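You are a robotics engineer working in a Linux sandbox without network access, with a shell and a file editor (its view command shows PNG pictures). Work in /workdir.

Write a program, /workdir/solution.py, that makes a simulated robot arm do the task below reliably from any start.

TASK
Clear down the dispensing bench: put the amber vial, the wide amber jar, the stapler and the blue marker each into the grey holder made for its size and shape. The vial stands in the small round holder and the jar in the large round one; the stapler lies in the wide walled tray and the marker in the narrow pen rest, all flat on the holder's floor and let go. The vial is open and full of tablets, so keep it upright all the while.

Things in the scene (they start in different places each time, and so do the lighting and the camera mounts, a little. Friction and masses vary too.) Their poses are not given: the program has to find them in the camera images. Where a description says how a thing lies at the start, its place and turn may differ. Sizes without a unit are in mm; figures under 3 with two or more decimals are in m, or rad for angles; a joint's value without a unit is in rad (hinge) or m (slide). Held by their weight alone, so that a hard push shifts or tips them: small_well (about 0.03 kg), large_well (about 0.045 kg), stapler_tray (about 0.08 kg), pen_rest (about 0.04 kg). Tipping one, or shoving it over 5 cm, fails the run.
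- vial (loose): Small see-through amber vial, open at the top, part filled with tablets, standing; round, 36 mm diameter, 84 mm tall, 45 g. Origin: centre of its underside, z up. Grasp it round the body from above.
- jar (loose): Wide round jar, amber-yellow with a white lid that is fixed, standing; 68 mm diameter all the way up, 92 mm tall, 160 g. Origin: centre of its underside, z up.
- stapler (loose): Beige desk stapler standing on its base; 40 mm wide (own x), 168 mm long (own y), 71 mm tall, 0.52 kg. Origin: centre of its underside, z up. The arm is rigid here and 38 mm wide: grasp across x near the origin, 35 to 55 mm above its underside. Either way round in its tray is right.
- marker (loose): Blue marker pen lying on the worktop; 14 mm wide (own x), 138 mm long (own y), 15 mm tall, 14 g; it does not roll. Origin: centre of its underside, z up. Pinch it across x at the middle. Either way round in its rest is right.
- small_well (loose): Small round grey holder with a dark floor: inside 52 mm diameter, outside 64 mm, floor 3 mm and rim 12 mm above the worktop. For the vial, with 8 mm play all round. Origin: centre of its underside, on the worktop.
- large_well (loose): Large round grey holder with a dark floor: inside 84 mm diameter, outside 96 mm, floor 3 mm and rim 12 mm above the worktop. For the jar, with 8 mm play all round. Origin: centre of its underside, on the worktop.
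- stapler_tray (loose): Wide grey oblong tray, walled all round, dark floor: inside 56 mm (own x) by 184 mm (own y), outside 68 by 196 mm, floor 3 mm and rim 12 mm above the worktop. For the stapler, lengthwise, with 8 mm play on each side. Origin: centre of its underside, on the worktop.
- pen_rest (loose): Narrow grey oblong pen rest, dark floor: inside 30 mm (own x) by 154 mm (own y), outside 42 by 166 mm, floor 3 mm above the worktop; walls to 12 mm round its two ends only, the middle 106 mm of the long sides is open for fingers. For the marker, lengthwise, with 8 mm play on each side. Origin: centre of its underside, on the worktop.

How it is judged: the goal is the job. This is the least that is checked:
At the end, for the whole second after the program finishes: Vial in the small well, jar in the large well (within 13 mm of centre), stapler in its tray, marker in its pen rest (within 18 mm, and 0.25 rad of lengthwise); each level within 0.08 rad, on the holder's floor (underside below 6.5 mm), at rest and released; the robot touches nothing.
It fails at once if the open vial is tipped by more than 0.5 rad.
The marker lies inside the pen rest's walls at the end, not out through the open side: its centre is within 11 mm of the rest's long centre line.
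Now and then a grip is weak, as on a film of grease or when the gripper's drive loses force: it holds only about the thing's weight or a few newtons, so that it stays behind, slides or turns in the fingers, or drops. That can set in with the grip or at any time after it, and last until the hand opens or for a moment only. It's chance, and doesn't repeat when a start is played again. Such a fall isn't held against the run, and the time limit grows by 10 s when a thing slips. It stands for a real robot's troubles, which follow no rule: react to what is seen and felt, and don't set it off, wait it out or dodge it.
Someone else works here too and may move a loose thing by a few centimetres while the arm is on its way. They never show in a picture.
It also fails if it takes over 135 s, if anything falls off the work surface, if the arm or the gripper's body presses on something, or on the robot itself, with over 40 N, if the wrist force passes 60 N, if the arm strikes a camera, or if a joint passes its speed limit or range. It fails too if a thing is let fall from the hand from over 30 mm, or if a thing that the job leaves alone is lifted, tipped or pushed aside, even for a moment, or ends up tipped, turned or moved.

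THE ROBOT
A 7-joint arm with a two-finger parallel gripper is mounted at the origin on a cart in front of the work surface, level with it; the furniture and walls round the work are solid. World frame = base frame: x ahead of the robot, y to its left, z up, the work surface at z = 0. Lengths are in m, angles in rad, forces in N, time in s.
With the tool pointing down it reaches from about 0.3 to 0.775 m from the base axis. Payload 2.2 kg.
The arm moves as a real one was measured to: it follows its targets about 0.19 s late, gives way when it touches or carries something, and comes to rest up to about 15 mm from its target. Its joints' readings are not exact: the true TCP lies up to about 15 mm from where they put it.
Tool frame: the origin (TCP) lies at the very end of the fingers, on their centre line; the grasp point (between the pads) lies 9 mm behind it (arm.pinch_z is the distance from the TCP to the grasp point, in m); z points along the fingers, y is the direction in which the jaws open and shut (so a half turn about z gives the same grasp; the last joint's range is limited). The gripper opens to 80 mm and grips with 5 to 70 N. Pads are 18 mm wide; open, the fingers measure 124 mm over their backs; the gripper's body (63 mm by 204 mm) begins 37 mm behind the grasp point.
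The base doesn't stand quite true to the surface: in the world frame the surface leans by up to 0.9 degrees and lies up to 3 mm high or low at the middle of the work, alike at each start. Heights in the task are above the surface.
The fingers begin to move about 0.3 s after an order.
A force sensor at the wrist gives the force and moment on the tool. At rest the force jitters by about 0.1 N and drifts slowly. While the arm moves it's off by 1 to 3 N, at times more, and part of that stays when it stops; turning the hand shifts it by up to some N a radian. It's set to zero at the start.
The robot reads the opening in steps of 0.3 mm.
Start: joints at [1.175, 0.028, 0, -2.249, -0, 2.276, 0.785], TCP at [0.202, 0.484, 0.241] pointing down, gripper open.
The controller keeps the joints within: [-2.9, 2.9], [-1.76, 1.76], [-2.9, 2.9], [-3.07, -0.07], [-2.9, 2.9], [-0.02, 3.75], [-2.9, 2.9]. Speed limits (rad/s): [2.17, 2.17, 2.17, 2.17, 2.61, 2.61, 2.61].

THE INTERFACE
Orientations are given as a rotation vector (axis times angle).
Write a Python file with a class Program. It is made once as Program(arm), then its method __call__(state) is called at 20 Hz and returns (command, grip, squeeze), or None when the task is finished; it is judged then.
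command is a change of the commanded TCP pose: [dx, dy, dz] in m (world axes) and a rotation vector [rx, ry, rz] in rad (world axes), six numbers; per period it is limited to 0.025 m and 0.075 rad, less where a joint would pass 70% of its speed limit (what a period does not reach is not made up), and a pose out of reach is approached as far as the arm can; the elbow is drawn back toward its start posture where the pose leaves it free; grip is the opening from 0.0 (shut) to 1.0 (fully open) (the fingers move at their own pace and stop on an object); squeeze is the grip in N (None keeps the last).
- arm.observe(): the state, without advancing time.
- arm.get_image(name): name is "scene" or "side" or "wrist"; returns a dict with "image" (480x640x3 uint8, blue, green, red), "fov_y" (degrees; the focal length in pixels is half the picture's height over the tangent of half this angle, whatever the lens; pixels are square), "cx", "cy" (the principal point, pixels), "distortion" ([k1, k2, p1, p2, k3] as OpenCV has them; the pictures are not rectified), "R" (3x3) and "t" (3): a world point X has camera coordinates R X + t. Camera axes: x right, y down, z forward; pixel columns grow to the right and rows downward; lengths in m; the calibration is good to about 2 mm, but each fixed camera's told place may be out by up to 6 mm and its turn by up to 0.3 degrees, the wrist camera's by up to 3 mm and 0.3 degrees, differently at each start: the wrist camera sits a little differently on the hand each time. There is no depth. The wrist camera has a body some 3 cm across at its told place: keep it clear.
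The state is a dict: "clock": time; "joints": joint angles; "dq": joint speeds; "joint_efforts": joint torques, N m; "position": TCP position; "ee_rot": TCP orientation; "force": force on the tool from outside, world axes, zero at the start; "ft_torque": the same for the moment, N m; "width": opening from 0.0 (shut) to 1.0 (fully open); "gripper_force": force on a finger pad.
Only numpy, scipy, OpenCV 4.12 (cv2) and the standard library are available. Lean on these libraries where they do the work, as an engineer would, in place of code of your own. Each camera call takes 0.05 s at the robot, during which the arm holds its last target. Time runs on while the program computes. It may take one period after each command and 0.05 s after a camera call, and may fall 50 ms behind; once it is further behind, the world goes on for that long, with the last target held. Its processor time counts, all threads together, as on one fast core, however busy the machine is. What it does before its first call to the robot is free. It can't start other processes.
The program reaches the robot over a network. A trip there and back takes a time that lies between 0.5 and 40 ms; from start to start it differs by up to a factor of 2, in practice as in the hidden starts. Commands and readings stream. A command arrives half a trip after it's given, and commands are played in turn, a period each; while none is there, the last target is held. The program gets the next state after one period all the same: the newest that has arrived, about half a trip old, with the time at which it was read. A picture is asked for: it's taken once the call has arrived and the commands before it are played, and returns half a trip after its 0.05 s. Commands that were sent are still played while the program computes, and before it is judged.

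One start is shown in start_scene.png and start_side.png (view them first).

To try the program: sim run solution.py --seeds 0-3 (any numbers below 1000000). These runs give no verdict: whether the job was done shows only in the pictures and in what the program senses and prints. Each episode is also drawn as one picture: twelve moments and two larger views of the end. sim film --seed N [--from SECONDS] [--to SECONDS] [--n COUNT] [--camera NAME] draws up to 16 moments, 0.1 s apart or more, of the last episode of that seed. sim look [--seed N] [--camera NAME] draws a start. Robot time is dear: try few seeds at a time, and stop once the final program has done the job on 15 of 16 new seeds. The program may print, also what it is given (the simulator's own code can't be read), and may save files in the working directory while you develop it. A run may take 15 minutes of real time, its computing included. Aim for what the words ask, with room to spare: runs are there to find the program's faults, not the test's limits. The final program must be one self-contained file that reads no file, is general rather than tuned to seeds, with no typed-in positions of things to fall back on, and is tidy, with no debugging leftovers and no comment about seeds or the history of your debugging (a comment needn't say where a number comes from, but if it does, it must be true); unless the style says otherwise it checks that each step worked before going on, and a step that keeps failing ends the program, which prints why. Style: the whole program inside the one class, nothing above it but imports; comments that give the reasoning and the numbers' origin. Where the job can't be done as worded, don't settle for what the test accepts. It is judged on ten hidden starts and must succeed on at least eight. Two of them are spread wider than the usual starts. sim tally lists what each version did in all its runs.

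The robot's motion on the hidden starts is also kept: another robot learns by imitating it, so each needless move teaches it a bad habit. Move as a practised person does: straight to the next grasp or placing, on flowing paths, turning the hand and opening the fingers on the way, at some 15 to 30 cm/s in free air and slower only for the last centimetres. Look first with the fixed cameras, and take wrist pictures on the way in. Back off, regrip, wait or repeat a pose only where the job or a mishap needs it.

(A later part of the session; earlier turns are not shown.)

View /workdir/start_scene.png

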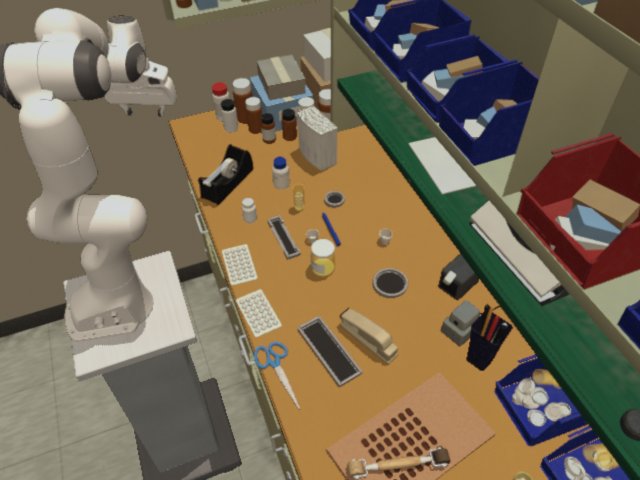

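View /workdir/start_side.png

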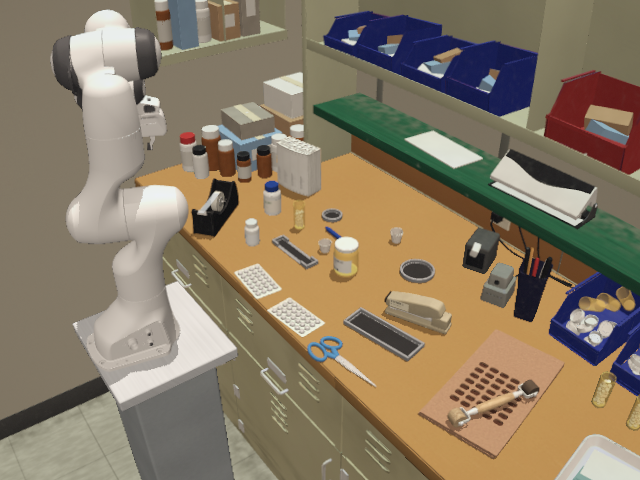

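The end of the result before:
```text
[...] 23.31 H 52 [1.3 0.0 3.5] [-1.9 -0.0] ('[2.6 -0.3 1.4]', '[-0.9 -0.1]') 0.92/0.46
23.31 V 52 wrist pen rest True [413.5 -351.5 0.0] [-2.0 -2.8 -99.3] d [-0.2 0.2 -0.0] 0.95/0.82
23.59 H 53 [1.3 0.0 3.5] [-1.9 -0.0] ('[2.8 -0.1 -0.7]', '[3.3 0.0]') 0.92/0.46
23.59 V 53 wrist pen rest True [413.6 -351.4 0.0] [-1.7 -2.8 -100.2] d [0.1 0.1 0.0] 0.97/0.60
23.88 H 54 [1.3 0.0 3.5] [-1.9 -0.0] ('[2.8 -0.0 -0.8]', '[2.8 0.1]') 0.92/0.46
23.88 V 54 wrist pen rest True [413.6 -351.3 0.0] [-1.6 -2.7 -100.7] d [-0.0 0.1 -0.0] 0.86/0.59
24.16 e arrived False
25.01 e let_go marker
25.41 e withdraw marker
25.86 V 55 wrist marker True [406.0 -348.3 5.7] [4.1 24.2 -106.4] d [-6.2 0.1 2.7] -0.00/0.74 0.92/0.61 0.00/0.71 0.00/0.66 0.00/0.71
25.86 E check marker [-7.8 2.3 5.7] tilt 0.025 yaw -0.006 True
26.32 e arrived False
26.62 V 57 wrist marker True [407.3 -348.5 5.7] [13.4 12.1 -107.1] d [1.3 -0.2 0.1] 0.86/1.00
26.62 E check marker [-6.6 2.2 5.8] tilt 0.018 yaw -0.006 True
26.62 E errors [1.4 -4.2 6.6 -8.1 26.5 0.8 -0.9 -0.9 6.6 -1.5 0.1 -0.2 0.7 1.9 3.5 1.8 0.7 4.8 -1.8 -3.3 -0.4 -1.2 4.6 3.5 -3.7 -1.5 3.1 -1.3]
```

View /workdir/pics/film_34_10.png

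```bash
cd /workdir; cat > show.py <<'E'
import sys
from util import *
from solution import Program
from off import Arm
p=Program(Arm(None)); L=[]
for a in sys.argv[1:]:
  s,ns=a.split(':')
  for n in ns.split(','):
    c,R,C,th,st,held=pickle.load(open(f'data/run_{s}.pkl/im%03d'%int(n),'rb')); im=c['image'].copy(); c=dict(c,R=R,t=-R@C)
    for t,(nm,Rt,pt) in zip(p.things,th):
        for V in t.parts:
            W=V@Rt.T+pt
            if ((W-C)@R[2]).min()>.02 and abs(proj(c,pt)-300).max()<600: cv2.polylines(im,[cv2.convexHull(np.int32(proj(c,W).round()))],True,(0,255,0))
    cv2.putText(im,f'{s}:{n} t={st["clock"]:.2f}',(5,20),0,.7,(255,255,255),2); L.append(im)
while len(L)%3: L.append(L[0]*0)
cv2.imwrite('a.png',np.vstack([np.hstack(L[i:i+3]) for i in range(0,len(L),3)]))
E
python3 show.py 10:10,18,19,25,30,31,38,42,43,54,55,57
awk '$2=="T" && ($1>2.6&&$1<4.6 || $1>12.4&&$1<13.9|| $1>21.2&&$1<22.8 || $1>23.7&&$1<26)' data/run_10.pkl/log
```

View /workdir/a.png

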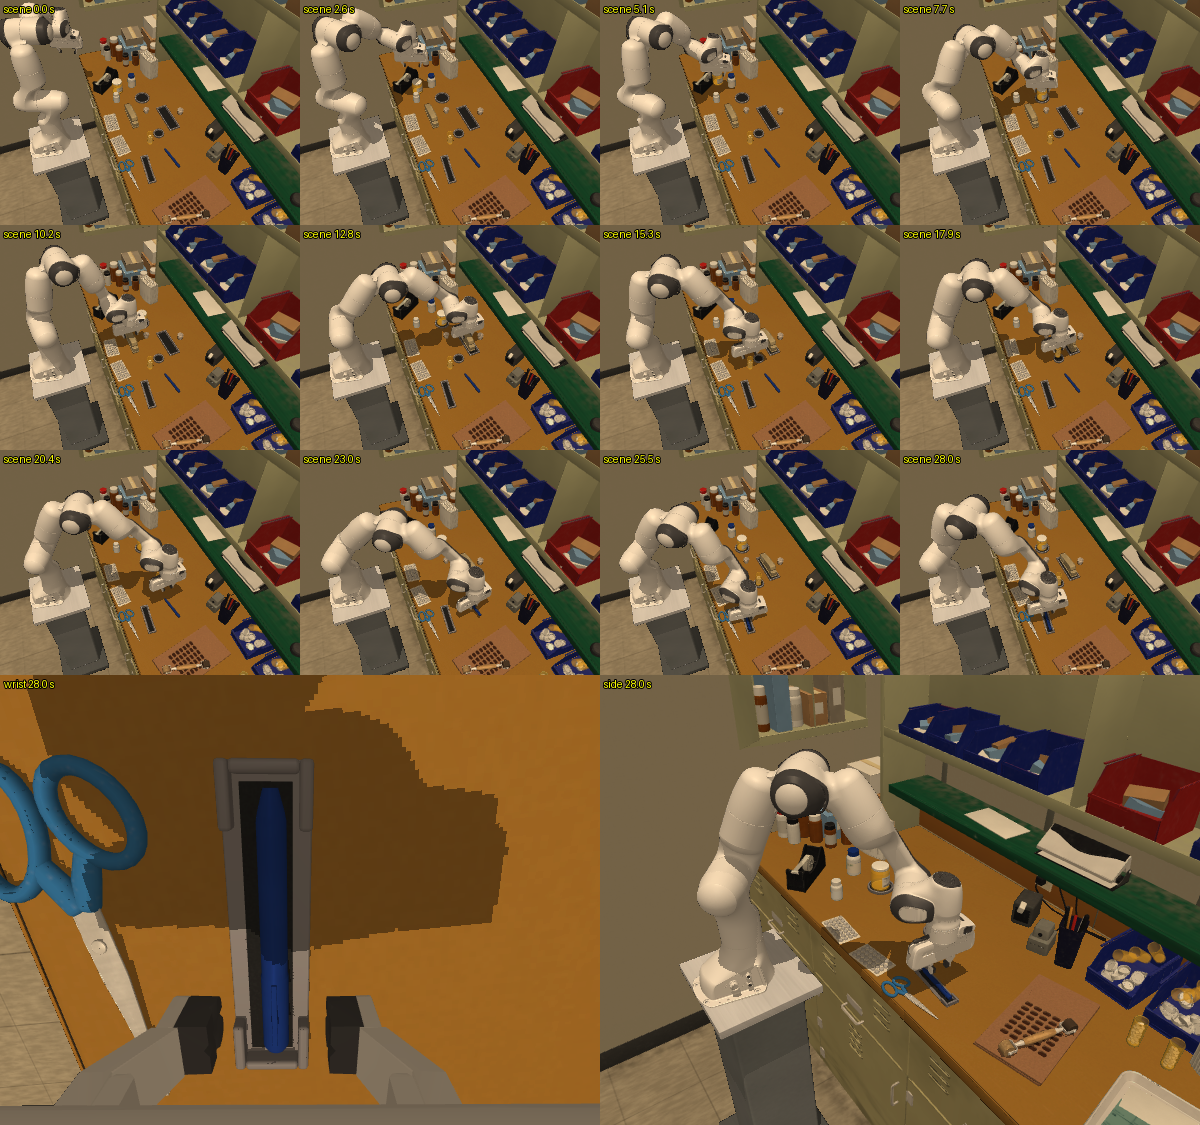

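```text
2.63 T [427.6 281.2 212.9 1179.0 -9.0 2.1] tg [439.9 276.8 158.6 1198.0] b [0.4 -1.6 -0.0 3.8 1.2 -0.9] dr [-0.4 5.3 -9.4 15.1] F [1.3 -1.8 -0.6] w 80.0/80 g 0.0 cpu 0
2.68 T [432.3 276.3 207.9 1180.8 -7.5 -0.9] tg [439.9 277.0 144.8 1198.6] b [0.3 -1.4 -0.2 4.3 1.5 -0.9] dr [-0.9 6.7 -10.3 13.8] F [0.3 -1.2 0.3] w 80.0/80 g 0.0 cpu 16
2.82 T [441.3 271.9 187.6 1186.6 -11.2 -9.7] tg [439.9 277.1 114.8 1199.1] b [-0.2 -0.5 -0.3 5.5 2.8 0.3] dr [-4.6 6.9 -13.2 9.6] F [0.4 -0.3 -0.5] w 80.0/80 g 0.0 cpu 0
2.87 T [442.1 271.6 178.1 1188.4 -7.9 -10.6] tg [439.9 277.2 111.4 1199.5] b [-0.9 0.6 -0.4 7.0 4.0 2.2] dr [-3.7 5.7 -14.2 7.5] F [0.5 -0.4 -0.4] w 80.0/80 g 0.0 cpu 0
2.92 T [442.3 271.9 169.3 1189.8 -3.7 -10.6] tg [439.9 277.2 108.9 1199.7] b [-1.5 1.6 -0.5 8.4 4.3 4.2] dr [-2.4 3.9 -15.6 5.4] F [0.4 -0.1 -0.1] w 80.0/80 g 0.0 cpu 0
2.97 T [442.4 273.2 160.4 1191.0 -4.0 -11.2] tg [439.9 277.3 107.2 1199.9] b [-2.0 2.0 -0.6 9.4 4.8 6.1] dr [-1.5 1.5 -16.4 3.5] F [0.0 0.1 1.7] w 80.0/80 g 0.0 cpu 12
3.10 T [440.5 276.8 130.3 1196.6 -2.5 -9.9] tg [439.9 277.3 96.3 1200.0] b [-1.9 1.8 -0.7 9.4 5.1 7.8] dr [0.3 -1.0 -7.9 0.0] F [-0.5 -0.3 -0.8] w 80.0/80 g 0.0 cpu 0
3.15 T [439.1 277.1 120.3 1198.0 2.8 -8.2] tg [439.9 277.3 90.9 1200.1] b [-1.6 1.6 -0.8 9.3 4.0 8.9] dr [1.2 -0.5 -3.6 -0.2] F [-0.8 -0.3 -1.2] w 80.0/80 g 0.0 cpu 0
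3.20 T [437.9 277.0 112.6 1199.0 7.7 -6.7] tg [439.9 277.3 85.8 1200.1] b [-1.0 1.6 -0.8 9.2 1.8 9.7] dr [1.9 0.0 -0.8 -0.3] F [-0.2 -0.4 -1.4] w 80.0/80 g 0.0 cpu 0
3.25 T [437.0 277.0 106.9 1199.5 10.6 -5.1] tg [439.8 277.3 81.5 1200.1] b [-0.4 1.7 -0.8 9.1 -0.5 10.0] dr [2.1 0.2 0.2 -0.2] F [-0.7 0.1 -0.4] w 80.0/80 g 0.0 cpu 12
3.38 T [436.9 277.3 95.2 1200.5 8.6 -1.8] tg [439.8 277.3 72.6 1200.1] b [0.2 1.7 -0.8 8.9 -2.0 10.0] dr [2.0 -0.0 -0.9 -0.6] F [-0.0 0.6 0.1] w 80.0/80 g 0.0 cpu 0
3.43 T [437.0 276.7 91.5 1200.5 8.2 -1.0] tg [439.8 277.2 70.1 1200.0] b [0.7 1.8 -0.8 8.8 -3.3 9.9] dr [1.6 0.5 -1.9 -0.3] F [-0.2 0.1 -0.4] w 80.0/80 g 0.0 cpu 0
3.48 T [437.2 276.1 88.5 1200.1 8.1 -0.2] tg [439.7 277.2 67.9 1200.0] b [1.1 2.1 -1.0 8.9 -4.5 9.8] dr [1.3 1.0 -3.1 0.1] F [0.1 -0.3 -0.4] w 80.0/80 g 0.0 cpu 0
3.53 T [437.6 275.8 85.8 1199.7 6.3 -0.0] tg [439.7 277.2 66.1 1200.0] b [1.3 2.4 -1.1 9.0 -5.1 9.8] dr [0.7 1.0 -4.2 0.5] F [-0.1 0.1 0.3] w 80.0/80 g 0.0 cpu 0
3.58 T [438.1 275.7 82.7 1199.4 3.5 -0.3] tg [439.7 277.1 64.4 1200.0] b [1.4 2.7 -1.3 9.2 -4.9 9.8] dr [0.3 0.8 -4.5 0.6] F [0.1 -0.2 0.1] w 80.0/80 g 0.0 cpu 1
3.63 T [438.5 275.6 79.3 1199.3 1.7 -0.4] tg [439.7 277.1 63.1 1200.0] b [1.4 2.9 -1.5 9.3 -4.6 9.9] dr [0.2 0.8 -4.1 0.4] F [0.4 -0.1 -0.0] w 80.0/80 g 0.0 cpu 0
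3.68 T [438.8 275.4 75.8 1199.3 0.9 -0.3] tg [439.7 277.1 62.8 1200.0] b [1.5 3.1 -1.7 9.4 -4.4 10.0] dr [0.1 0.8 -3.2 0.4] F [0.0 -0.5 0.5] w 80.0/80 g 0.0 cpu 0
3.73 T [439.0 275.4 72.5 1199.3 0.8 -0.2] tg [439.7 277.1 62.8 1200.0] b [1.5 3.4 -1.9 9.5 -4.4 10.0] dr [0.1 0.8 -2.1 0.3] F [0.3 -0.2 0.0] w 80.0/0 g 0.0 cpu 0
3.78 T [439.2 275.4 69.5 1199.3 1.1 0.0] tg [439.7 277.1 62.8 1200.0] b [1.5 3.6 -2.0 9.6 -4.7 9.9] dr [0.1 0.7 -1.2 0.3] F [-0.0 -0.3 0.2] w 80.0/0 g 0.0 cpu 0
3.83 T [439.4 275.6 67.0 1199.4 1.6 0.5] tg [439.7 277.1 62.8 1200.0] b [1.5 3.7 -2.1 9.7 -5.0 9.8] dr [0.0 0.5 -0.5 0.2] F [0.2 -0.3 -0.0] w 80.0/0 g 0.0 cpu 0
3.88 T [439.6 275.9 65.0 1199.6 2.0 1.1] tg [439.7 277.1 62.8 1200.0] b [1.5 3.8 -2.1 9.7 -5.4 9.5] dr [-0.1 0.3 0.2 0.1] F [-0.4 -0.2 -0.2] w 80.0/0 g 0.0 cpu 1
3.93 T [439.7 276.3 63.6 1199.8 2.2 1.8] tg [439.7 277.1 62.8 1200.0] b [1.5 3.8 -1.9 9.6 -5.8 9.1] dr [-0.1 0.0 0.7 -0.1] F [0.3 -0.0 -0.2] w 80.0/0 g 0.0 cpu 0
3.98 T [439.9 276.8 62.8 1200.1 2.0 2.4] tg [439.7 277.1 62.8 1200.0] b [1.5 3.8 -1.9 9.6 -5.8 9.1] dr [-0.2 -0.2 0.8 -0.2] F [0.4 0.2 -0.2] w 80.0/0 g 0.0 cpu 0
4.03 T [440.1 277.2 62.3 1200.2 1.5 2.9] tg [439.7 277.1 62.8 1200.0] b [1.5 3.8 -1.9 9.6 -5.8 9.1] dr [-0.4 -0.5 0.8 -0.3] F [-0.0 0.0 -0.4] w 80.0/0 g 0.0 cpu 0
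4.08 T [440.3 277.7 62.2 1200.3 0.7 3.3] tg [439.7 277.1 62.8 1200.0] b [1.5 3.8 -1.9 9.6 -5.8 9.1] dr [-0.6 -0.8 0.7 -0.4] F [-0.2 0.0 -0.2] w 79.7/0 g 0.0 cpu 0
4.13 T [440.5 278.0 62.4 1200.3 -0.3 3.8] tg [439.7 277.1 62.8 1200.0] b [1.5 3.8 -1.9 9.6 -5.8 9.1] dr [-0.7 -1.1 0.5 -0.3] F [0.0 0.1 -0.2] w 76.7/0 g 0.0 cpu 0
4.18 T [440.6 278.3 62.5 1200.2 -1.1 4.1] tg [439.7 277.1 62.8 1200.0] b [1.5 3.8 -1.9 9.6 -5.8 9.1] dr [-0.9 -1.3 0.4 -0.2] F [-0.2 -0.2 0.2] w 72.4/0 g 0.0 cpu 0
4.23 T [440.7 278.5 62.6 1199.9 -2.0 4.5] tg [439.7 277.1 62.8 1200.0] b [1.5 3.8 -1.9 9.6 -5.8 9.1] dr [-1.0 -1.4 0.2 0.1] F [-0.1 0.1 0.1] w 67.6/0 g 0.0 cpu 0
4.28 T [440.8 278.6 62.6 1199.6 -2.6 5.0] tg [439.7 277.1 62.8 1200.0] b [1.5 3.8 -1.9 9.6 -5.8 9.1] dr [-1.1 -1.5 0.2 0.4] F [-0.2 -0.2 0.1] w 66.6/0 g 40.0 cpu 0
4.33 T [440.9 278.6 62.6 1199.2 -3.2 5.5] tg [439.7 277.1 64.2 1200.0] b [1.1 3.4 -1.8 9.9 -4.8 7.5] dr [-1.2 -1.5 0.2 0.8] F [-0.4 -0.0 0.6] w 66.6/0 g 40.0 cpu 5
4.38 T [440.9 278.7 62.6 1198.8 -3.7 6.0] tg [439.7 277.1 66.9 1200.0] b [0.9 3.1 -1.8 10.2 -4.0 6.2] dr [-0.9 -1.1 0.1 0.9] F [-0.2 -0.4 0.6] w 66.6/0 g 40.0 cpu 0
4.43 T [441.0 278.7 62.6 1198.4 -4.2 6.5] tg [439.7 277.1 71.9 1200.0] b [0.6 2.8 -1.8 10.5 -3.3 5.1] dr [-0.7 -0.8 0.1 1.0] F [-0.1 -0.6 0.6] w 66.6/0 g 40.0 cpu 0
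4.48 T [441.1 278.7 62.6 1198.1 -4.7 7.0] tg [439.7 277.1 79.0 1200.0] b [0.5 2.6 -1.7 10.8 -2.6 4.2] dr [-0.6 -0.6 0.1 1.1] F [-0.3 -0.4 0.8] w 66.6/0 g 40.0 cpu 0
4.53 T [441.2 278.8 62.6 1197.8 -5.0 7.3] tg [439.7 277.1 88.0 1200.0] b [0.3 2.4 -1.5 11.1 -1.9 3.2] dr [-0.6 -0.6 0.8 1.2] F [-0.4 -0.5 -0.1] w 66.6/0 g 40.0 cpu 0
4.58 T [441.3 278.8 62.7 1197.7 -5.2 7.3] tg [439.8 277.1 99.1 1200.0] b [0.1 2.2 -1.3 11.5 -1.2 2.3] dr [-0.8 -0.7 2.2 1.2] F [-0.2 -0.2 -1.1] w 66.6/0 g 40.0 cpu 0
12.47 T [600.0 -42.7 115.5 1604.0 -30.4 -24.8] tg [654.9 -60.5 73.3 1606.1] b [0.1 -2.2 -2.0 15.6 15.1 13.2] dr [13.3 -1.8 -10.4 -6.4] F [-0.5 -0.3 -3.2] w 37.5/0 g 65.0 cpu 0
12.52 T [610.5 -46.7 108.0 1605.7 -31.9 -24.5] tg [657.3 -61.4 67.9 1606.8] b [0.3 -2.2 -2.1 15.5 14.9 13.5] dr [12.7 -1.6 -9.2 -6.0] F [1.5 -1.3 -3.3] w 37.5/0 g 65.0 cpu 0
12.57 T [618.8 -50.0 99.9 1606.8 -32.8 -22.9] tg [658.4 -61.8 62.9 1607.3] b [0.4 -2.2 -2.3 15.5 14.8 13.8] dr [12.6 -1.6 -7.0 -5.4] F [-0.3 -0.9 -4.0] w 37.5/0 g 65.0 cpu 0
12.62 T [625.9 -52.6 91.6 1608.7 -33.4 -20.2] tg [658.7 -61.9 61.3 1607.5] b [0.7 -2.3 -2.3 15.4 14.6 14.1] dr [12.6 -1.7 -4.4 -5.7] F [-0.9 -0.5 -3.9] w 37.5/0 g 65.0 cpu 24
12.75 T [644.5 -58.3 69.5 1613.1 -34.6 -16.4] tg [658.9 -62.0 58.4 1607.8] b [0.9 -2.3 -2.3 15.1 14.1 14.8] dr [6.1 -0.6 3.0 -7.4] F [1.6 -0.8 -3.9] w 37.5/0 g 65.0 cpu 1
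12.80 T [649.1 -59.7 61.8 1613.7 -35.0 -14.7] tg [658.9 -62.0 58.1 1608.0] b [1.3 -2.3 -2.1 14.5 13.2 15.9] dr [4.4 -0.3 6.4 -7.0] F [1.8 -0.3 -5.1] w 37.5/0 g 65.0 cpu 0
12.85 T [652.2 -60.6 55.4 1614.0 -35.5 -12.7] tg [658.9 -62.0 57.8 1608.1] b [1.7 -2.4 -1.5 13.6 11.9 17.4] dr [2.9 -0.1 9.5 -6.2] F [-0.0 -1.8 -4.6] w 37.5/0 g 65.0 cpu 0
12.90 T [654.4 -61.0 50.8 1614.1 -36.0 -11.3] tg [659.0 -62.0 56.2 1608.4] b [2.0 -2.4 -0.5 12.5 10.3 19.1] dr [1.5 -0.2 11.3 -5.2] F [0.6 -0.1 -4.7] w 37.5/0 g 65.0 cpu 14
13.03 T [658.3 -60.8 46.7 1614.8 -37.1 -10.3] tg [659.0 -62.0 61.1 1608.4] b [2.0 -2.4 -0.5 12.5 10.3 19.1] dr [-0.9 -0.8 11.7 -5.2] F [-0.9 -0.8 -0.3] w 37.5/62 g 65.0 cpu 0
13.07 T [659.6 -61.0 48.1 1614.8 -37.5 -10.9] tg [659.0 -62.0 61.1 1608.4] b [2.0 -2.4 -0.5 12.5 10.3 19.1] dr [-1.7 -0.8 9.5 -5.6] F [0.5 0.1 -3.9] w 37.5/62 g 65.0 cpu 0
13.12 T [660.5 -60.8 49.1 1614.9 -38.4 -11.2] tg [659.0 -62.0 61.1 1608.4] b [2.0 -2.4 -0.5 12.5 10.3 19.1] dr [-2.1 -1.1 8.6 -6.0] F [0.2 -0.1 -3.5] w 37.5/62 g 65.0 cpu 0
13.18 T [660.9 -60.5 49.6 1615.1 -39.6 -10.7] tg [659.0 -62.0 61.1 1608.4] b [2.0 -2.4 -0.5 12.5 10.3 19.1] dr [-2.3 -1.4 8.8 -6.4] F [-0.2 0.1 -4.0] w 37.5/62 g 65.0 cpu 0
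13.22 T [661.2 -60.2 50.1 1615.2 -40.7 -9.8] tg [659.0 -62.0 61.1 1608.4] b [2.0 -2.4 -0.5 12.5 10.3 19.1] dr [-2.5 -1.8 9.3 -6.7] F [-0.1 -0.1 -3.8] w 37.5/62 g 65.0 cpu 0
13.28 T [661.5 -60.0 50.5 1615.3 -41.5 -9.6] tg [659.0 -62.0 61.1 1608.4] b [2.0 -2.4 -0.5 12.5 10.3 19.1] dr [-2.7 -2.0 9.5 -6.8] F [-0.2 -0.2 -3.9] w 37.5/62 g 65.0 cpu 0
13.32 T [661.8 -59.8 50.8 1615.4 -42.2 -9.6] tg [659.0 -62.0 61.1 1608.4] b [2.0 -2.4 -0.5 12.5 10.3 19.1] dr [-2.9 -2.2 9.6 -6.9] F [0.0 -0.2 -4.1] w 37.5/62 g 65.0 cpu 0
13.38 T [662.0 -59.7 51.0 1615.3 -42.8 -9.7] tg [659.0 -62.0 61.1 1608.4] b [2.0 -2.4 -0.5 12.5 10.3 19.1] dr [-3.1 -2.3 9.7 -6.9] F [-0.5 -0.0 -2.5] w 37.7/62 g 1.4 cpu 0
13.43 T [662.7 -59.8 51.7 1615.2 -43.1 -11.3] tg [659.0 -62.0 62.5 1608.4] b [0.9 -3.1 2.3 10.5 9.6 22.5] dr [-3.8 -2.2 9.2 -6.8] F [-0.3 -0.3 -0.3] w 40.7/62 g 0.1 cpu 4
13.47 T [663.7 -59.8 52.6 1615.2 -43.4 -13.1] tg [659.0 -62.0 65.2 1608.4] b [-0.2 -3.5 3.9 9.1 9.2 25.3] dr [-3.6 -1.5 5.6 -4.8] F [0.3 -0.3 -0.2] w 45.0/62 g 0.0 cpu 1
13.53 T [664.9 -59.9 53.6 1615.1 -43.7 -15.2] tg [659.0 -62.0 70.3 1608.4] b [-1.3 -3.8 4.8 8.1 8.9 28.0] dr [-3.7 -1.0 3.0 -3.3] F [0.1 0.1 0.3] w 49.8/62 g 0.0 cpu 0
13.57 T [665.7 -60.0 54.5 1615.0 -44.1 -16.2] tg [658.8 -62.1 77.3 1608.4] b [-2.4 -4.0 5.3 7.4 8.8 30.3] dr [-3.5 -0.6 1.6 -2.3] F [0.3 -0.0 0.2] w 54.6/62 g 0.0 cpu 0
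13.62 T [666.1 -60.2 55.4 1614.7 -44.8 -15.2] tg [658.2 -62.6 85.7 1608.3] b [-3.3 -4.2 5.5 6.8 8.9 31.8] dr [-3.3 -0.5 2.0 -2.1] F [-0.1 0.0 -0.1] w 59.1/62 g 0.0 cpu 0
13.68 T [666.1 -60.5 56.9 1614.2 -45.6 -13.1] tg [656.5 -63.8 92.2 1608.2] b [-4.1 -4.3 5.7 6.3 9.1 32.9] dr [-3.1 -0.4 3.2 -2.1] F [-0.3 -0.1 -0.6] w 61.1/62 g 0.0 cpu 0
13.72 T [665.9 -60.9 59.4 1613.5 -46.6 -10.4] tg [653.7 -65.8 97.0 1608.1] b [-4.8 -4.3 5.9 5.8 9.4 33.5] dr [-3.0 -0.2 4.7 -1.9] F [-0.1 -0.2 -0.8] w 61.6/62 g 0.0 cpu 0
13.78 T [665.7 -61.4 63.3 1612.8 -47.7 -7.7] tg [649.1 -69.1 100.9 1607.9] b [-5.5 -4.3 6.0 5.4 9.8 33.8] dr [-3.1 -0.0 6.2 -1.6] F [-0.1 -0.4 -1.2] w 61.9/62 g 0.0 cpu 0
13.82 T [665.6 -61.9 68.8 1612.2 -49.0 -5.5] tg [642.4 -73.9 104.3 1607.6] b [-6.2 -4.3 6.1 5.1 10.4 33.9] dr [-3.5 -0.0 7.2 -1.4] F [-0.2 -0.6 -1.3] w 61.9/62 g 0.0 cpu 15
21.21 T [558.8 -332.2 24.8 1763.4 6.2 12.0] tg [559.5 -335.6 20.1 1764.8] b [-0.3 -9.2 -1.6 11.4 21.2 10.5] dr [-1.2 -2.3 0.6 -1.4] F [0.0 -0.6 -0.0] w 36.0/36 g 0.0 cpu 0
21.26 T [560.1 -332.6 25.2 1764.9 6.8 9.6] tg [559.5 -335.5 17.3 1764.7] b [-0.7 -9.6 -1.7 11.0 20.0 9.4] dr [-1.5 -1.7 -0.3 -1.5] F [0.0 -0.5 -0.1] w 36.0/36 g 0.0 cpu 1
21.31 T [561.0 -333.2 25.7 1765.9 7.4 7.7] tg [559.6 -335.5 14.0 1764.7] b [-1.1 -9.9 -2.0 10.6 18.7 8.6] dr [-1.6 -1.0 -1.5 -1.4] F [0.0 -0.4 -0.1] w 36.0/36 g 0.0 cpu 0
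21.36 T [561.5 -333.8 25.9 1766.7 7.7 6.3] tg [559.6 -335.5 11.2 1764.7] b [-1.5 -10.0 -2.5 10.1 17.5 8.0] dr [-1.4 -0.4 -2.4 -1.5] F [0.0 -0.2 0.4] w 36.0/36 g 0.0 cpu 13
21.49 T [561.0 -335.2 23.4 1767.6 5.5 5.3] tg [559.6 -335.5 5.4 1764.7] b [-1.8 -9.9 -3.0 9.5 16.7 7.1] dr [-0.8 0.3 -5.1 -2.3] F [0.3 -0.2 -0.1] w 36.0/36 g 0.0 cpu 0
21.54 T [560.4 -335.6 21.3 1767.6 4.7 5.2] tg [559.6 -335.5 3.7 1764.8] b [-1.8 -9.8 -3.4 9.0 16.1 6.3] dr [-0.2 0.4 -5.0 -1.8] F [0.3 -0.1 -0.2] w 36.0/36 g 0.0 cpu 0
21.59 T [559.8 -336.0 19.1 1767.4 3.8 5.4] tg [559.6 -335.5 2.3 1764.8] b [-1.8 -9.6 -3.8 8.5 15.6 5.4] dr [0.2 0.6 -5.0 -1.4] F [-0.1 -0.2 0.0] w 36.0/36 g 0.0 cpu 1
21.64 T [559.4 -336.3 16.7 1767.3 3.2 5.2] tg [559.6 -335.5 2.0 1764.8] b [-1.6 -9.5 -4.1 8.2 15.3 4.7] dr [0.5 0.6 -4.7 -1.1] F [-0.6 -0.4 0.6] w 36.0/36 g 0.0 cpu 0
21.69 T [559.0 -336.4 13.8 1767.2 2.9 4.8] tg [559.6 -335.5 2.0 1764.8] b [-1.4 -9.3 -4.5 8.0 15.1 4.2] dr [0.6 0.5 -3.8 -0.9] F [-0.1 0.1 -0.4] w 36.0/0 g 0.0 cpu 0
21.74 T [558.7 -336.4 10.6 1767.0 2.4 4.5] tg [559.6 -335.5 2.0 1764.8] b [-1.2 -9.2 -4.7 7.7 14.9 3.7] dr [0.7 0.4 -2.6 -0.8] F [0.2 -0.4 -0.7] w 36.0/0 g 0.0 cpu 1
21.79 T [558.4 -336.3 7.5 1766.8 1.8 4.2] tg [559.6 -335.5 2.0 1764.8] b [-1.0 -9.1 -4.8 7.5 14.8 3.3] dr [0.7 0.2 -1.2 -0.7] F [-0.2 -0.4 -0.9] w 36.0/0 g 0.0 cpu 0
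21.84 T [558.3 -336.1 4.7 1766.7 1.3 4.0] tg [559.6 -335.5 2.0 1764.8] b [-0.8 -9.1 -4.8 7.3 14.8 2.8] dr [0.7 0.1 0.2 -0.7] F [0.1 -0.4 -0.6] w 36.0/0 g 0.0 cpu 0
21.89 T [558.3 -335.9 2.6 1766.7 0.8 3.9] tg [559.6 -335.5 2.0 1764.8] b [-0.7 -9.1 -4.5 7.1 14.8 2.3] dr [0.5 -0.0 1.3 -0.9] F [-0.3 -0.8 -0.2] w 36.0/0 g 0.0 cpu 0
21.94 T [558.9 -336.2 2.6 1766.5 1.6 2.6] tg [559.6 -335.5 2.0 1764.8] b [-0.7 -9.1 -4.5 7.1 14.8 2.3] dr [-0.0 0.4 0.3 -0.6] F [0.2 -0.8 0.2] w 36.0/0 g 0.0 cpu 0
21.99 T [559.4 -336.3 2.7 1766.5 1.8 1.7] tg [559.6 -335.5 2.0 1764.8] b [-0.7 -9.1 -4.5 7.1 14.8 2.3] dr [-0.4 0.6 -0.3 -0.8] F [0.0 -0.5 0.2] w 36.0/0 g 0.0 cpu 0
22.04 T [559.8 -336.3 2.6 1766.6 1.8 1.1] tg [559.6 -335.5 2.0 1764.8] b [-0.7 -9.1 -4.5 7.1 14.8 2.3] dr [-0.7 0.7 -0.5 -1.2] F [-0.1 -0.4 0.2] w 35.7/0 g 0.0 cpu 0
22.09 T [560.1 -336.2 2.5 1766.7 1.7 0.7] tg [559.6 -335.5 2.0 1764.8] b [-0.7 -9.1 -4.5 7.1 14.8 2.3] dr [-0.8 0.6 -0.4 -1.5] F [-3.1 -0.6 3.6] w 32.7/0 g 1.9 cpu 0
22.14 T [560.0 -336.5 2.5 1766.2 1.7 0.6] tg [559.6 -335.5 2.0 1764.8] b [-0.7 -9.1 -4.5 7.1 14.8 2.3] dr [-0.6 0.9 -0.5 -1.2] F [-0.1 -0.8 0.2] w 28.4/0 g 0.1 cpu 0
22.19 T [560.0 -336.6 2.5 1766.0 1.7 0.4] tg [559.6 -335.5 2.0 1764.8] b [-0.7 -9.1 -4.5 7.1 14.8 2.3] dr [-0.5 1.1 -0.5 -1.0] F [-0.7 -0.6 0.9] w 23.6/0 g 0.4 cpu 0
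22.24 T [560.0 -336.7 2.5 1765.8 1.7 0.4] tg [559.6 -335.5 2.0 1764.8] b [-0.7 -9.1 -4.5 7.1 14.8 2.3] dr [-0.5 1.2 -0.5 -0.9] F [-0.5 -0.6 0.4] w 18.9/0 g 0.2 cpu 0
22.29 T [560.0 -336.8 2.5 1765.8 1.6 0.4] tg [559.6 -335.5 2.0 1764.8] b [-0.7 -9.1 -4.5 7.1 14.8 2.3] dr [-0.5 1.2 -0.5 -0.9] F [-0.7 -0.7 1.7] w 14.1/0 g 20.4 cpu 0
22.34 T [560.1 -336.7 2.5 1765.9 1.6 0.2] tg [559.6 -335.5 3.4 1764.8] b [-0.8 -8.8 -4.7 6.8 14.3 2.3] dr [-0.6 1.2 -0.5 -1.0] F [-0.4 -0.7 1.0] w 14.1/0 g 20.0 cpu 4
22.39 T [560.2 -336.6 2.5 1766.0 1.6 0.1] tg [559.6 -335.5 6.1 1764.8] b [-1.0 -8.5 -4.8 6.5 14.0 2.3] dr [-0.5 0.7 -0.4 -0.8] F [-0.5 -0.6 0.8] w 14.1/0 g 20.0 cpu 0
22.44 T [560.3 -336.6 2.5 1766.1 1.6 -0.0] tg [559.5 -335.5 11.2 1764.7] b [-1.1 -8.4 -4.8 6.3 13.7 2.3] dr [-0.4 0.5 -0.3 -0.7] F [-0.4 -0.5 0.6] w 14.1/0 g 20.0 cpu 0
22.49 T [560.4 -336.6 2.5 1766.1 1.6 -0.1] tg [559.4 -335.6 18.2 1764.4] b [-1.2 -8.3 -4.9 6.1 13.6 2.3] dr [-0.4 0.3 -0.1 -0.6] F [-0.2 -0.6 0.2] w 14.1/0 g 20.0 cpu 0
22.54 T [560.5 -336.5 2.5 1766.2 1.5 -0.3] tg [558.5 -335.7 26.4 1762.6] b [-1.4 -8.2 -4.7 5.9 13.4 2.4] dr [-0.4 0.3 0.6 -0.6] F [0.0 -0.7 -0.3] w 14.1/0 g 20.0 cpu 0
22.59 T [560.8 -336.4 2.7 1766.5 1.7 -0.7] tg [556.4 -335.9 32.6 1758.3] b [-1.6 -8.1 -4.5 5.7 13.2 2.6] dr [-0.7 0.3 1.8 -0.9] F [-0.4 -0.1 -0.5] w 14.1/0 g 20.0 cpu 0
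22.64 T [561.4 -336.6 3.2 1766.7 2.4 -1.9] tg [552.8 -336.3 37.1 1751.2] b [-1.9 -8.0 -4.2 5.4 12.7 3.1] dr [-1.3 0.5 4.1 -1.1] F [0.0 -0.5 -0.5] w 14.1/0 g 20.0 cpu 0
22.69 T [562.4 -336.9 4.7 1766.8 4.0 -4.0] tg [547.1 -337.0 40.7 1739.7] b [-2.6 -7.7 -4.0 5.0 11.9 4.0] dr [-2.1 0.9 7.1 -1.3] F [0.1 -0.6 -1.5] w 14.1/0 g 20.0 cpu 0
22.74 T [563.6 -337.7 7.4 1766.4 6.7 -7.3] tg [539.1 -338.0 43.8 1723.6] b [-3.5 -7.3 -3.9 4.5 10.6 5.5] dr [-3.3 1.4 10.1 -1.8] F [0.4 -0.3 -0.9] w 14.1/0 g 20.0 cpu 13
23.73 T [417.5 -360.0 56.4 1496.6 -3.7 0.2] tg [413.4 -352.8 22.0 1471.1] b [-7.9 -4.4 2.4 -3.5 9.1 9.3] dr [0.4 7.0 -8.0 -15.9] F [-0.7 0.0 -0.4] w 14.1/0 g 20.0 cpu 0
23.77 T [414.4 -358.0 52.4 1493.2 -3.9 1.4] tg [413.5 -352.7 18.6 1471.0] b [-7.6 -3.7 2.2 -5.9 10.0 9.1] dr [1.8 4.3 -8.9 -14.3] F [-0.4 0.4 -0.4] w 14.1/0 g 20.0 cpu 0
23.82 T [412.3 -356.3 48.8 1491.0 -4.2 2.8] tg [413.5 -352.7 15.6 1470.9] b [-7.0 -3.2 1.9 -8.7 11.0 8.6] dr [2.6 2.0 -10.2 -12.2] F [-0.8 0.1 -0.7] w 14.1/0 g 20.0 cpu 0
23.88 T [411.1 -355.0 45.3 1489.0 -3.7 2.7] tg [413.5 -352.7 13.0 1470.7] b [-6.3 -3.1 1.6 -11.1 11.9 8.1] dr [2.5 0.5 -11.3 -9.2] F [-0.2 -0.2 0.3] w 14.1/0 g 20.0 cpu 17
24.01 T [410.3 -352.5 32.6 1483.4 -0.9 1.2] tg [413.5 -352.6 7.8 1470.5] b [-5.6 -3.4 1.3 -13.0 12.2 7.9] dr [2.5 -1.1 -9.6 -6.5] F [-0.1 -0.4 -0.2] w 14.1/0 g 20.0 cpu 0
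24.06 T [409.9 -351.4 27.8 1481.8 -0.8 2.1] tg [413.5 -352.6 6.4 1470.4] b [-4.9 -3.8 0.9 -14.5 12.6 7.5] dr [2.4 -1.5 -8.2 -5.3] F [0.0 -0.6 -0.9] w 14.1/0 g 20.0 cpu 0
24.11 T [409.4 -350.4 23.8 1480.4 -1.0 3.1] tg [413.5 -352.6 5.5 1470.3] b [-4.2 -4.4 0.6 -15.7 13.0 6.9] dr [2.5 -1.9 -7.0 -4.2] F [0.2 0.0 -0.6] w 14.1/0 g 20.0 cpu 0
24.16 T [409.0 -349.7 20.6 1478.6 -0.7 3.5] tg [413.5 -352.6 4.9 1470.3] b [-4.2 -4.4 0.6 -15.7 13.0 6.9] dr [2.4 -2.0 -6.0 -2.6] F [-0.0 -0.0 -0.1] w 14.1/0 g 20.0 cpu 0
24.21 T [408.9 -349.2 17.8 1476.7 -0.1 3.5] tg [413.5 -352.6 4.3 1470.3] b [-4.2 -4.4 0.6 -15.7 13.0 6.9] dr [2.8 -2.5 -5.6 -1.9] F [-0.3 0.0 -0.3] w 14.1/0 g 20.0 cpu 0
24.26 T [408.9 -348.9 15.2 1474.9 0.4 3.4] tg [413.5 -352.6 3.7 1470.3] b [-4.2 -4.4 0.6 -15.7 13.0 6.9] dr [3.3 -3.0 -5.3 -1.5] F [0.1 -0.2 0.3] w 14.1/0 g 20.0 cpu 0
24.31 T [409.1 -348.8 13.1 1473.4 0.7 3.4] tg [413.5 -352.6 3.1 1470.3] b [-4.2 -4.4 0.6 -15.7 13.0 6.9] dr [3.5 -3.3 -4.9 -1.1] F [0.3 -0.3 -0.0] w 14.1/0 g 20.0 cpu 0
24.36 T [409.5 -348.8 11.5 1472.3 0.9 3.5] tg [413.5 -352.6 2.5 1470.3] b [-4.2 -4.4 0.6 -15.7 13.0 6.9] dr [3.5 -3.5 -4.6 -0.8] F [0.2 -0.4 -0.3] w 14.1/0 g 20.0 cpu 0
24.41 T [409.9 -349.0 10.3 1471.4 1.0 3.5] tg [413.5 -352.6 1.9 1470.3] b [-4.2 -4.4 0.6 -15.7 13.0 6.9] dr [3.3 -3.4 -4.4 -0.4] F [-0.2 -0.4 0.0] w 14.1/0 g 20.0 cpu 0
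24.46 T [410.3 -349.1 9.4 1470.8 1.1 3.5] tg [413.5 -352.6 1.3 1470.3] b [-4.2 -4.4 0.6 -15.7 13.0 6.9] dr [3.0 -3.4 -4.4 -0.1] F [0.0 -0.3 0.1] w 14.1/0 g 20.0 cpu 0
24.51 T [410.6 -349.2 8.8 1470.3 1.2 3.4] tg [413.5 -352.6 0.7 1470.3] b [-4.2 -4.4 0.6 -15.7 13.0 6.9] dr [2.7 -3.3 -4.5 0.2] F [-0.2 -0.2 -0.1] w 14.1/0 g 20.0 cpu 1
24.56 T [410.9 -349.3 8.3 1469.9 1.3 3.2] tg [413.5 -352.6 0.1 1470.3] b [-4.2 -4.4 0.6 -15.7 13.0 6.9] dr [2.5 -3.2 -4.8 0.5] F [-0.1 -0.1 -0.0] w 14.1/0 g 20.0 cpu 0
24.61 T [411.1 -349.3 7.9 1469.6 1.3 3.1] tg [413.5 -352.6 -0.5 1470.3] b [-4.2 -4.4 0.6 -15.7 13.0 6.9] dr [2.3 -3.2 -5.0 0.8] F [-0.1 -0.2 0.2] w 14.1/0 g 20.0 cpu 0
24.66 T [411.3 -349.3 7.5 1469.2 1.3 2.9] tg [413.5 -352.6 -1.1 1470.3] b [-4.2 -4.4 0.6 -15.7 13.0 6.9] dr [2.1 -3.3 -5.3 1.1] F [0.2 -0.2 0.0] w 14.1/0 g 20.0 cpu 0
24.71 T [411.5 -349.3 7.1 1468.9 1.2 2.7] tg [413.5 -352.6 -1.7 1470.3] b [-4.2 -4.4 0.6 -15.7 13.0 6.9] dr [2.0 -3.3 -5.5 1.4] F [0.1 -0.2 0.3] w 14.1/0 g 20.0 cpu 0
24.76 T [411.5 -349.2 6.6 1468.5 1.1 2.4] tg [413.5 -352.6 -2.3 1470.3] b [-4.2 -4.4 0.6 -15.7 13.0 6.9] dr [1.9 -3.4 -5.6 1.7] F [-0.1 -0.1 0.1] w 14.1/0 g 20.0 cpu 0
24.81 T [411.6 -349.2 6.3 1468.2 1.1 2.0] tg [413.5 -352.6 -2.9 1470.3] b [-4.2 -4.4 0.6 -15.7 13.0 6.9] dr [1.8 -3.3 -5.9 2.1] F [-0.6 0.1 1.5] w 14.1/0 g 20.0 cpu 0
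24.86 T [411.9 -349.4 6.3 1467.7 1.3 1.2] tg [413.5 -352.6 -3.5 1470.3] b [-4.2 -4.4 0.6 -15.7 13.0 6.9] dr [1.6 -3.2 -6.5 2.5] F [-0.3 -0.0 1.4] w 14.1/0 g 20.0 cpu 0
24.91 T [412.0 -349.5 6.3 1467.3 1.2 0.6] tg [413.5 -352.6 -4.1 1470.3] b [-4.2 -4.4 0.6 -15.7 13.0 6.9] dr [1.5 -3.1 -7.1 2.9] F [-0.3 0.1 1.6] w 14.1/0 g 20.0 cpu 0
24.96 T [412.1 -349.6 6.3 1467.0 1.1 0.1] tg [413.5 -352.6 -4.7 1470.3] b [-4.2 -4.4 0.6 -15.7 13.0 6.9] dr [1.4 -3.0 -7.7 3.3] F [-0.4 0.1 1.9] w 14.1/0 g 20.1 cpu 0
25.01 T [412.1 -349.6 6.3 1466.6 1.1 -0.5] tg [413.5 -352.6 -1.4 1470.3] b [-4.2 -4.4 0.6 -15.7 13.0 6.9] dr [1.3 -3.0 -8.3 3.6] F [-0.7 0.1 2.6] w 14.1/36 g 20.2 cpu 0
25.06 T [412.2 -349.7 6.3 1466.3 1.1 -1.0] tg [413.5 -352.6 -1.4 1470.3] b [-4.2 -4.4 0.6 -15.7 13.0 6.9] dr [1.3 -2.9 -8.9 3.9] F [-0.7 0.1 3.2] w 14.1/36 g 20.2 cpu 0
25.11 T [412.3 -349.7 6.3 1466.0 1.0 -1.6] tg [413.5 -352.6 -1.4 1470.3] b [-4.2 -4.4 0.6 -15.7 13.0 6.9] dr [1.2 -2.8 -9.5 4.3] F [-0.7 0.3 3.4] w 14.1/36 g 20.3 cpu 0
25.16 T [412.4 -349.8 6.3 1465.6 0.9 -2.0] tg [413.5 -352.6 -1.4 1470.3] b [-4.2 -4.4 0.6 -15.7 13.0 6.9] dr [1.1 -2.8 -9.9 4.6] F [-0.6 0.0 2.2] w 14.1/36 g 20.3 cpu 0
25.21 T [412.4 -349.8 6.4 1465.3 0.8 -2.3] tg [413.5 -352.6 -1.4 1470.3] b [-4.2 -4.4 0.6 -15.7 13.0 6.9] dr [1.1 -2.7 -9.1 5.0] F [-0.6 -0.2 1.5] w 14.1/36 g 20.1 cpu 0
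25.26 T [412.4 -349.8 6.4 1464.9 0.5 -2.5] tg [413.5 -352.6 -1.4 1470.3] b [-4.2 -4.4 0.6 -15.7 13.0 6.9] dr [1.0 -2.7 -8.6 5.3] F [-0.3 -0.4 1.3] w 14.1/36 g 20.1 cpu 0
25.31 T [412.5 -349.8 6.4 1464.6 0.3 -2.6] tg [413.5 -352.6 -1.4 1470.3] b [-4.2 -4.4 0.6 -15.7 13.0 6.9] dr [1.0 -2.7 -8.3 5.6] F [-0.2 -0.2 1.2] w 14.1/36 g 20.1 cpu 0
25.36 T [412.5 -349.9 6.4 1464.3 0.1 -2.8] tg [413.5 -352.6 -1.4 1470.3] b [-4.2 -4.4 0.6 -15.7 13.0 6.9] dr [1.0 -2.7 -8.1 6.0] F [0.3 -0.4 0.7] w 14.6/36 g 0.3 cpu 0
25.41 T [412.6 -349.8 6.4 1464.0 -0.2 -3.1] tg [413.5 -352.6 0.0 1470.3] b [-3.9 -5.2 -1.8 -13.8 13.6 7.8] dr [0.8 -2.8 -8.0 6.3] F [0.2 -0.3 1.1] w 17.6/36 g 0.7 cpu 1
25.46 T [412.9 -349.8 6.4 1463.7 -0.4 -3.6] tg [413.5 -352.6 2.7 1470.3] b [-3.9 -5.8 -3.5 -12.4 14.1 8.6] dr [0.3 -2.0 -5.6 4.7] F [0.2 -0.2 1.1] w 21.9/36 g 0.5 cpu 0
25.51 T [413.2 -349.7 6.4 1463.4 -0.6 -4.0] tg [413.5 -352.6 7.8 1470.3] b [-3.9 -6.3 -4.6 -11.3 14.6 9.3] dr [-0.1 -1.4 -3.9 3.6] F [0.0 -0.3 1.3] w 26.7/36 g 0.7 cpu 0
25.56 T [413.4 -349.7 6.5 1463.3 -0.7 -4.4] tg [413.5 -352.6 14.8 1470.3] b [-4.0 -6.6 -5.5 -10.5 14.9 9.9] dr [-0.3 -1.1 -2.8 2.7] F [0.1 -0.2 1.3] w 31.4/36 g 0.7 cpu 0
25.61 T [413.7 -349.9 6.5 1463.3 -0.6 -4.9] tg [413.5 -352.6 23.3 1470.3] b [-4.1 -6.9 -6.1 -9.7 15.2 10.6] dr [-0.4 -0.9 -2.2 2.7] F [0.5 -0.2 1.1] w 34.4/36 g 0.6 cpu 0
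25.66 T [414.0 -350.1 6.6 1463.2 -0.3 -5.4] tg [413.5 -352.6 31.0 1470.3] b [-4.2 -7.1 -6.5 -8.9 15.4 11.4] dr [-0.4 -0.8 -1.2 3.0] F [-0.1 -0.1 0.0] w 35.5/36 g 0.1 cpu 0
25.71 T [414.1 -350.5 6.8 1462.9 0.0 -5.9] tg [413.5 -352.6 37.6 1470.3] b [-4.3 -7.3 -6.4 -7.9 15.6 12.2] dr [-0.4 -0.7 0.9 3.4] F [-0.7 -0.2 -0.2] w 35.7/36 g 0.0 cpu 0
25.76 T [414.6 -351.1 7.3 1462.6 0.8 -7.1] tg [413.5 -352.6 43.3 1470.3] b [-4.5 -7.3 -6.2 -6.8 15.5 13.4] dr [-0.8 -0.2 4.0 3.7] F [-0.6 -0.3 -0.7] w 36.0/36 g 0.0 cpu 0
25.81 T [415.4 -352.1 8.6 1462.2 2.4 -9.7] tg [413.5 -352.6 48.1 1470.3] b [-5.0 -7.2 -6.0 -5.7 15.2 15.1] dr [-1.4 0.5 7.8 3.9] F [-0.3 -0.1 -0.7] w 36.0/36 g 0.0 cpu 0
25.86 T [416.6 -353.2 11.3 1462.2 5.0 -13.8] tg [413.5 -352.6 52.3 1470.3] b [-5.6 -6.9 -5.8 -4.6 14.2 17.8] dr [-2.3 1.2 11.0 3.7] F [0.2 0.0 -0.7] w 36.0/36 g 0.0 cpu 21
25.99 T [419.8 -355.6 23.5 1464.8 7.5 -19.6] tg [413.5 -352.6 60.9 1470.3] b [-7.2 -6.0 -5.6 -3.8 12.8 22.2] dr [-5.3 2.9 14.4 2.6] F [0.5 -0.1 -0.2] w 36.0/36 g 0.0 cpu 0
```

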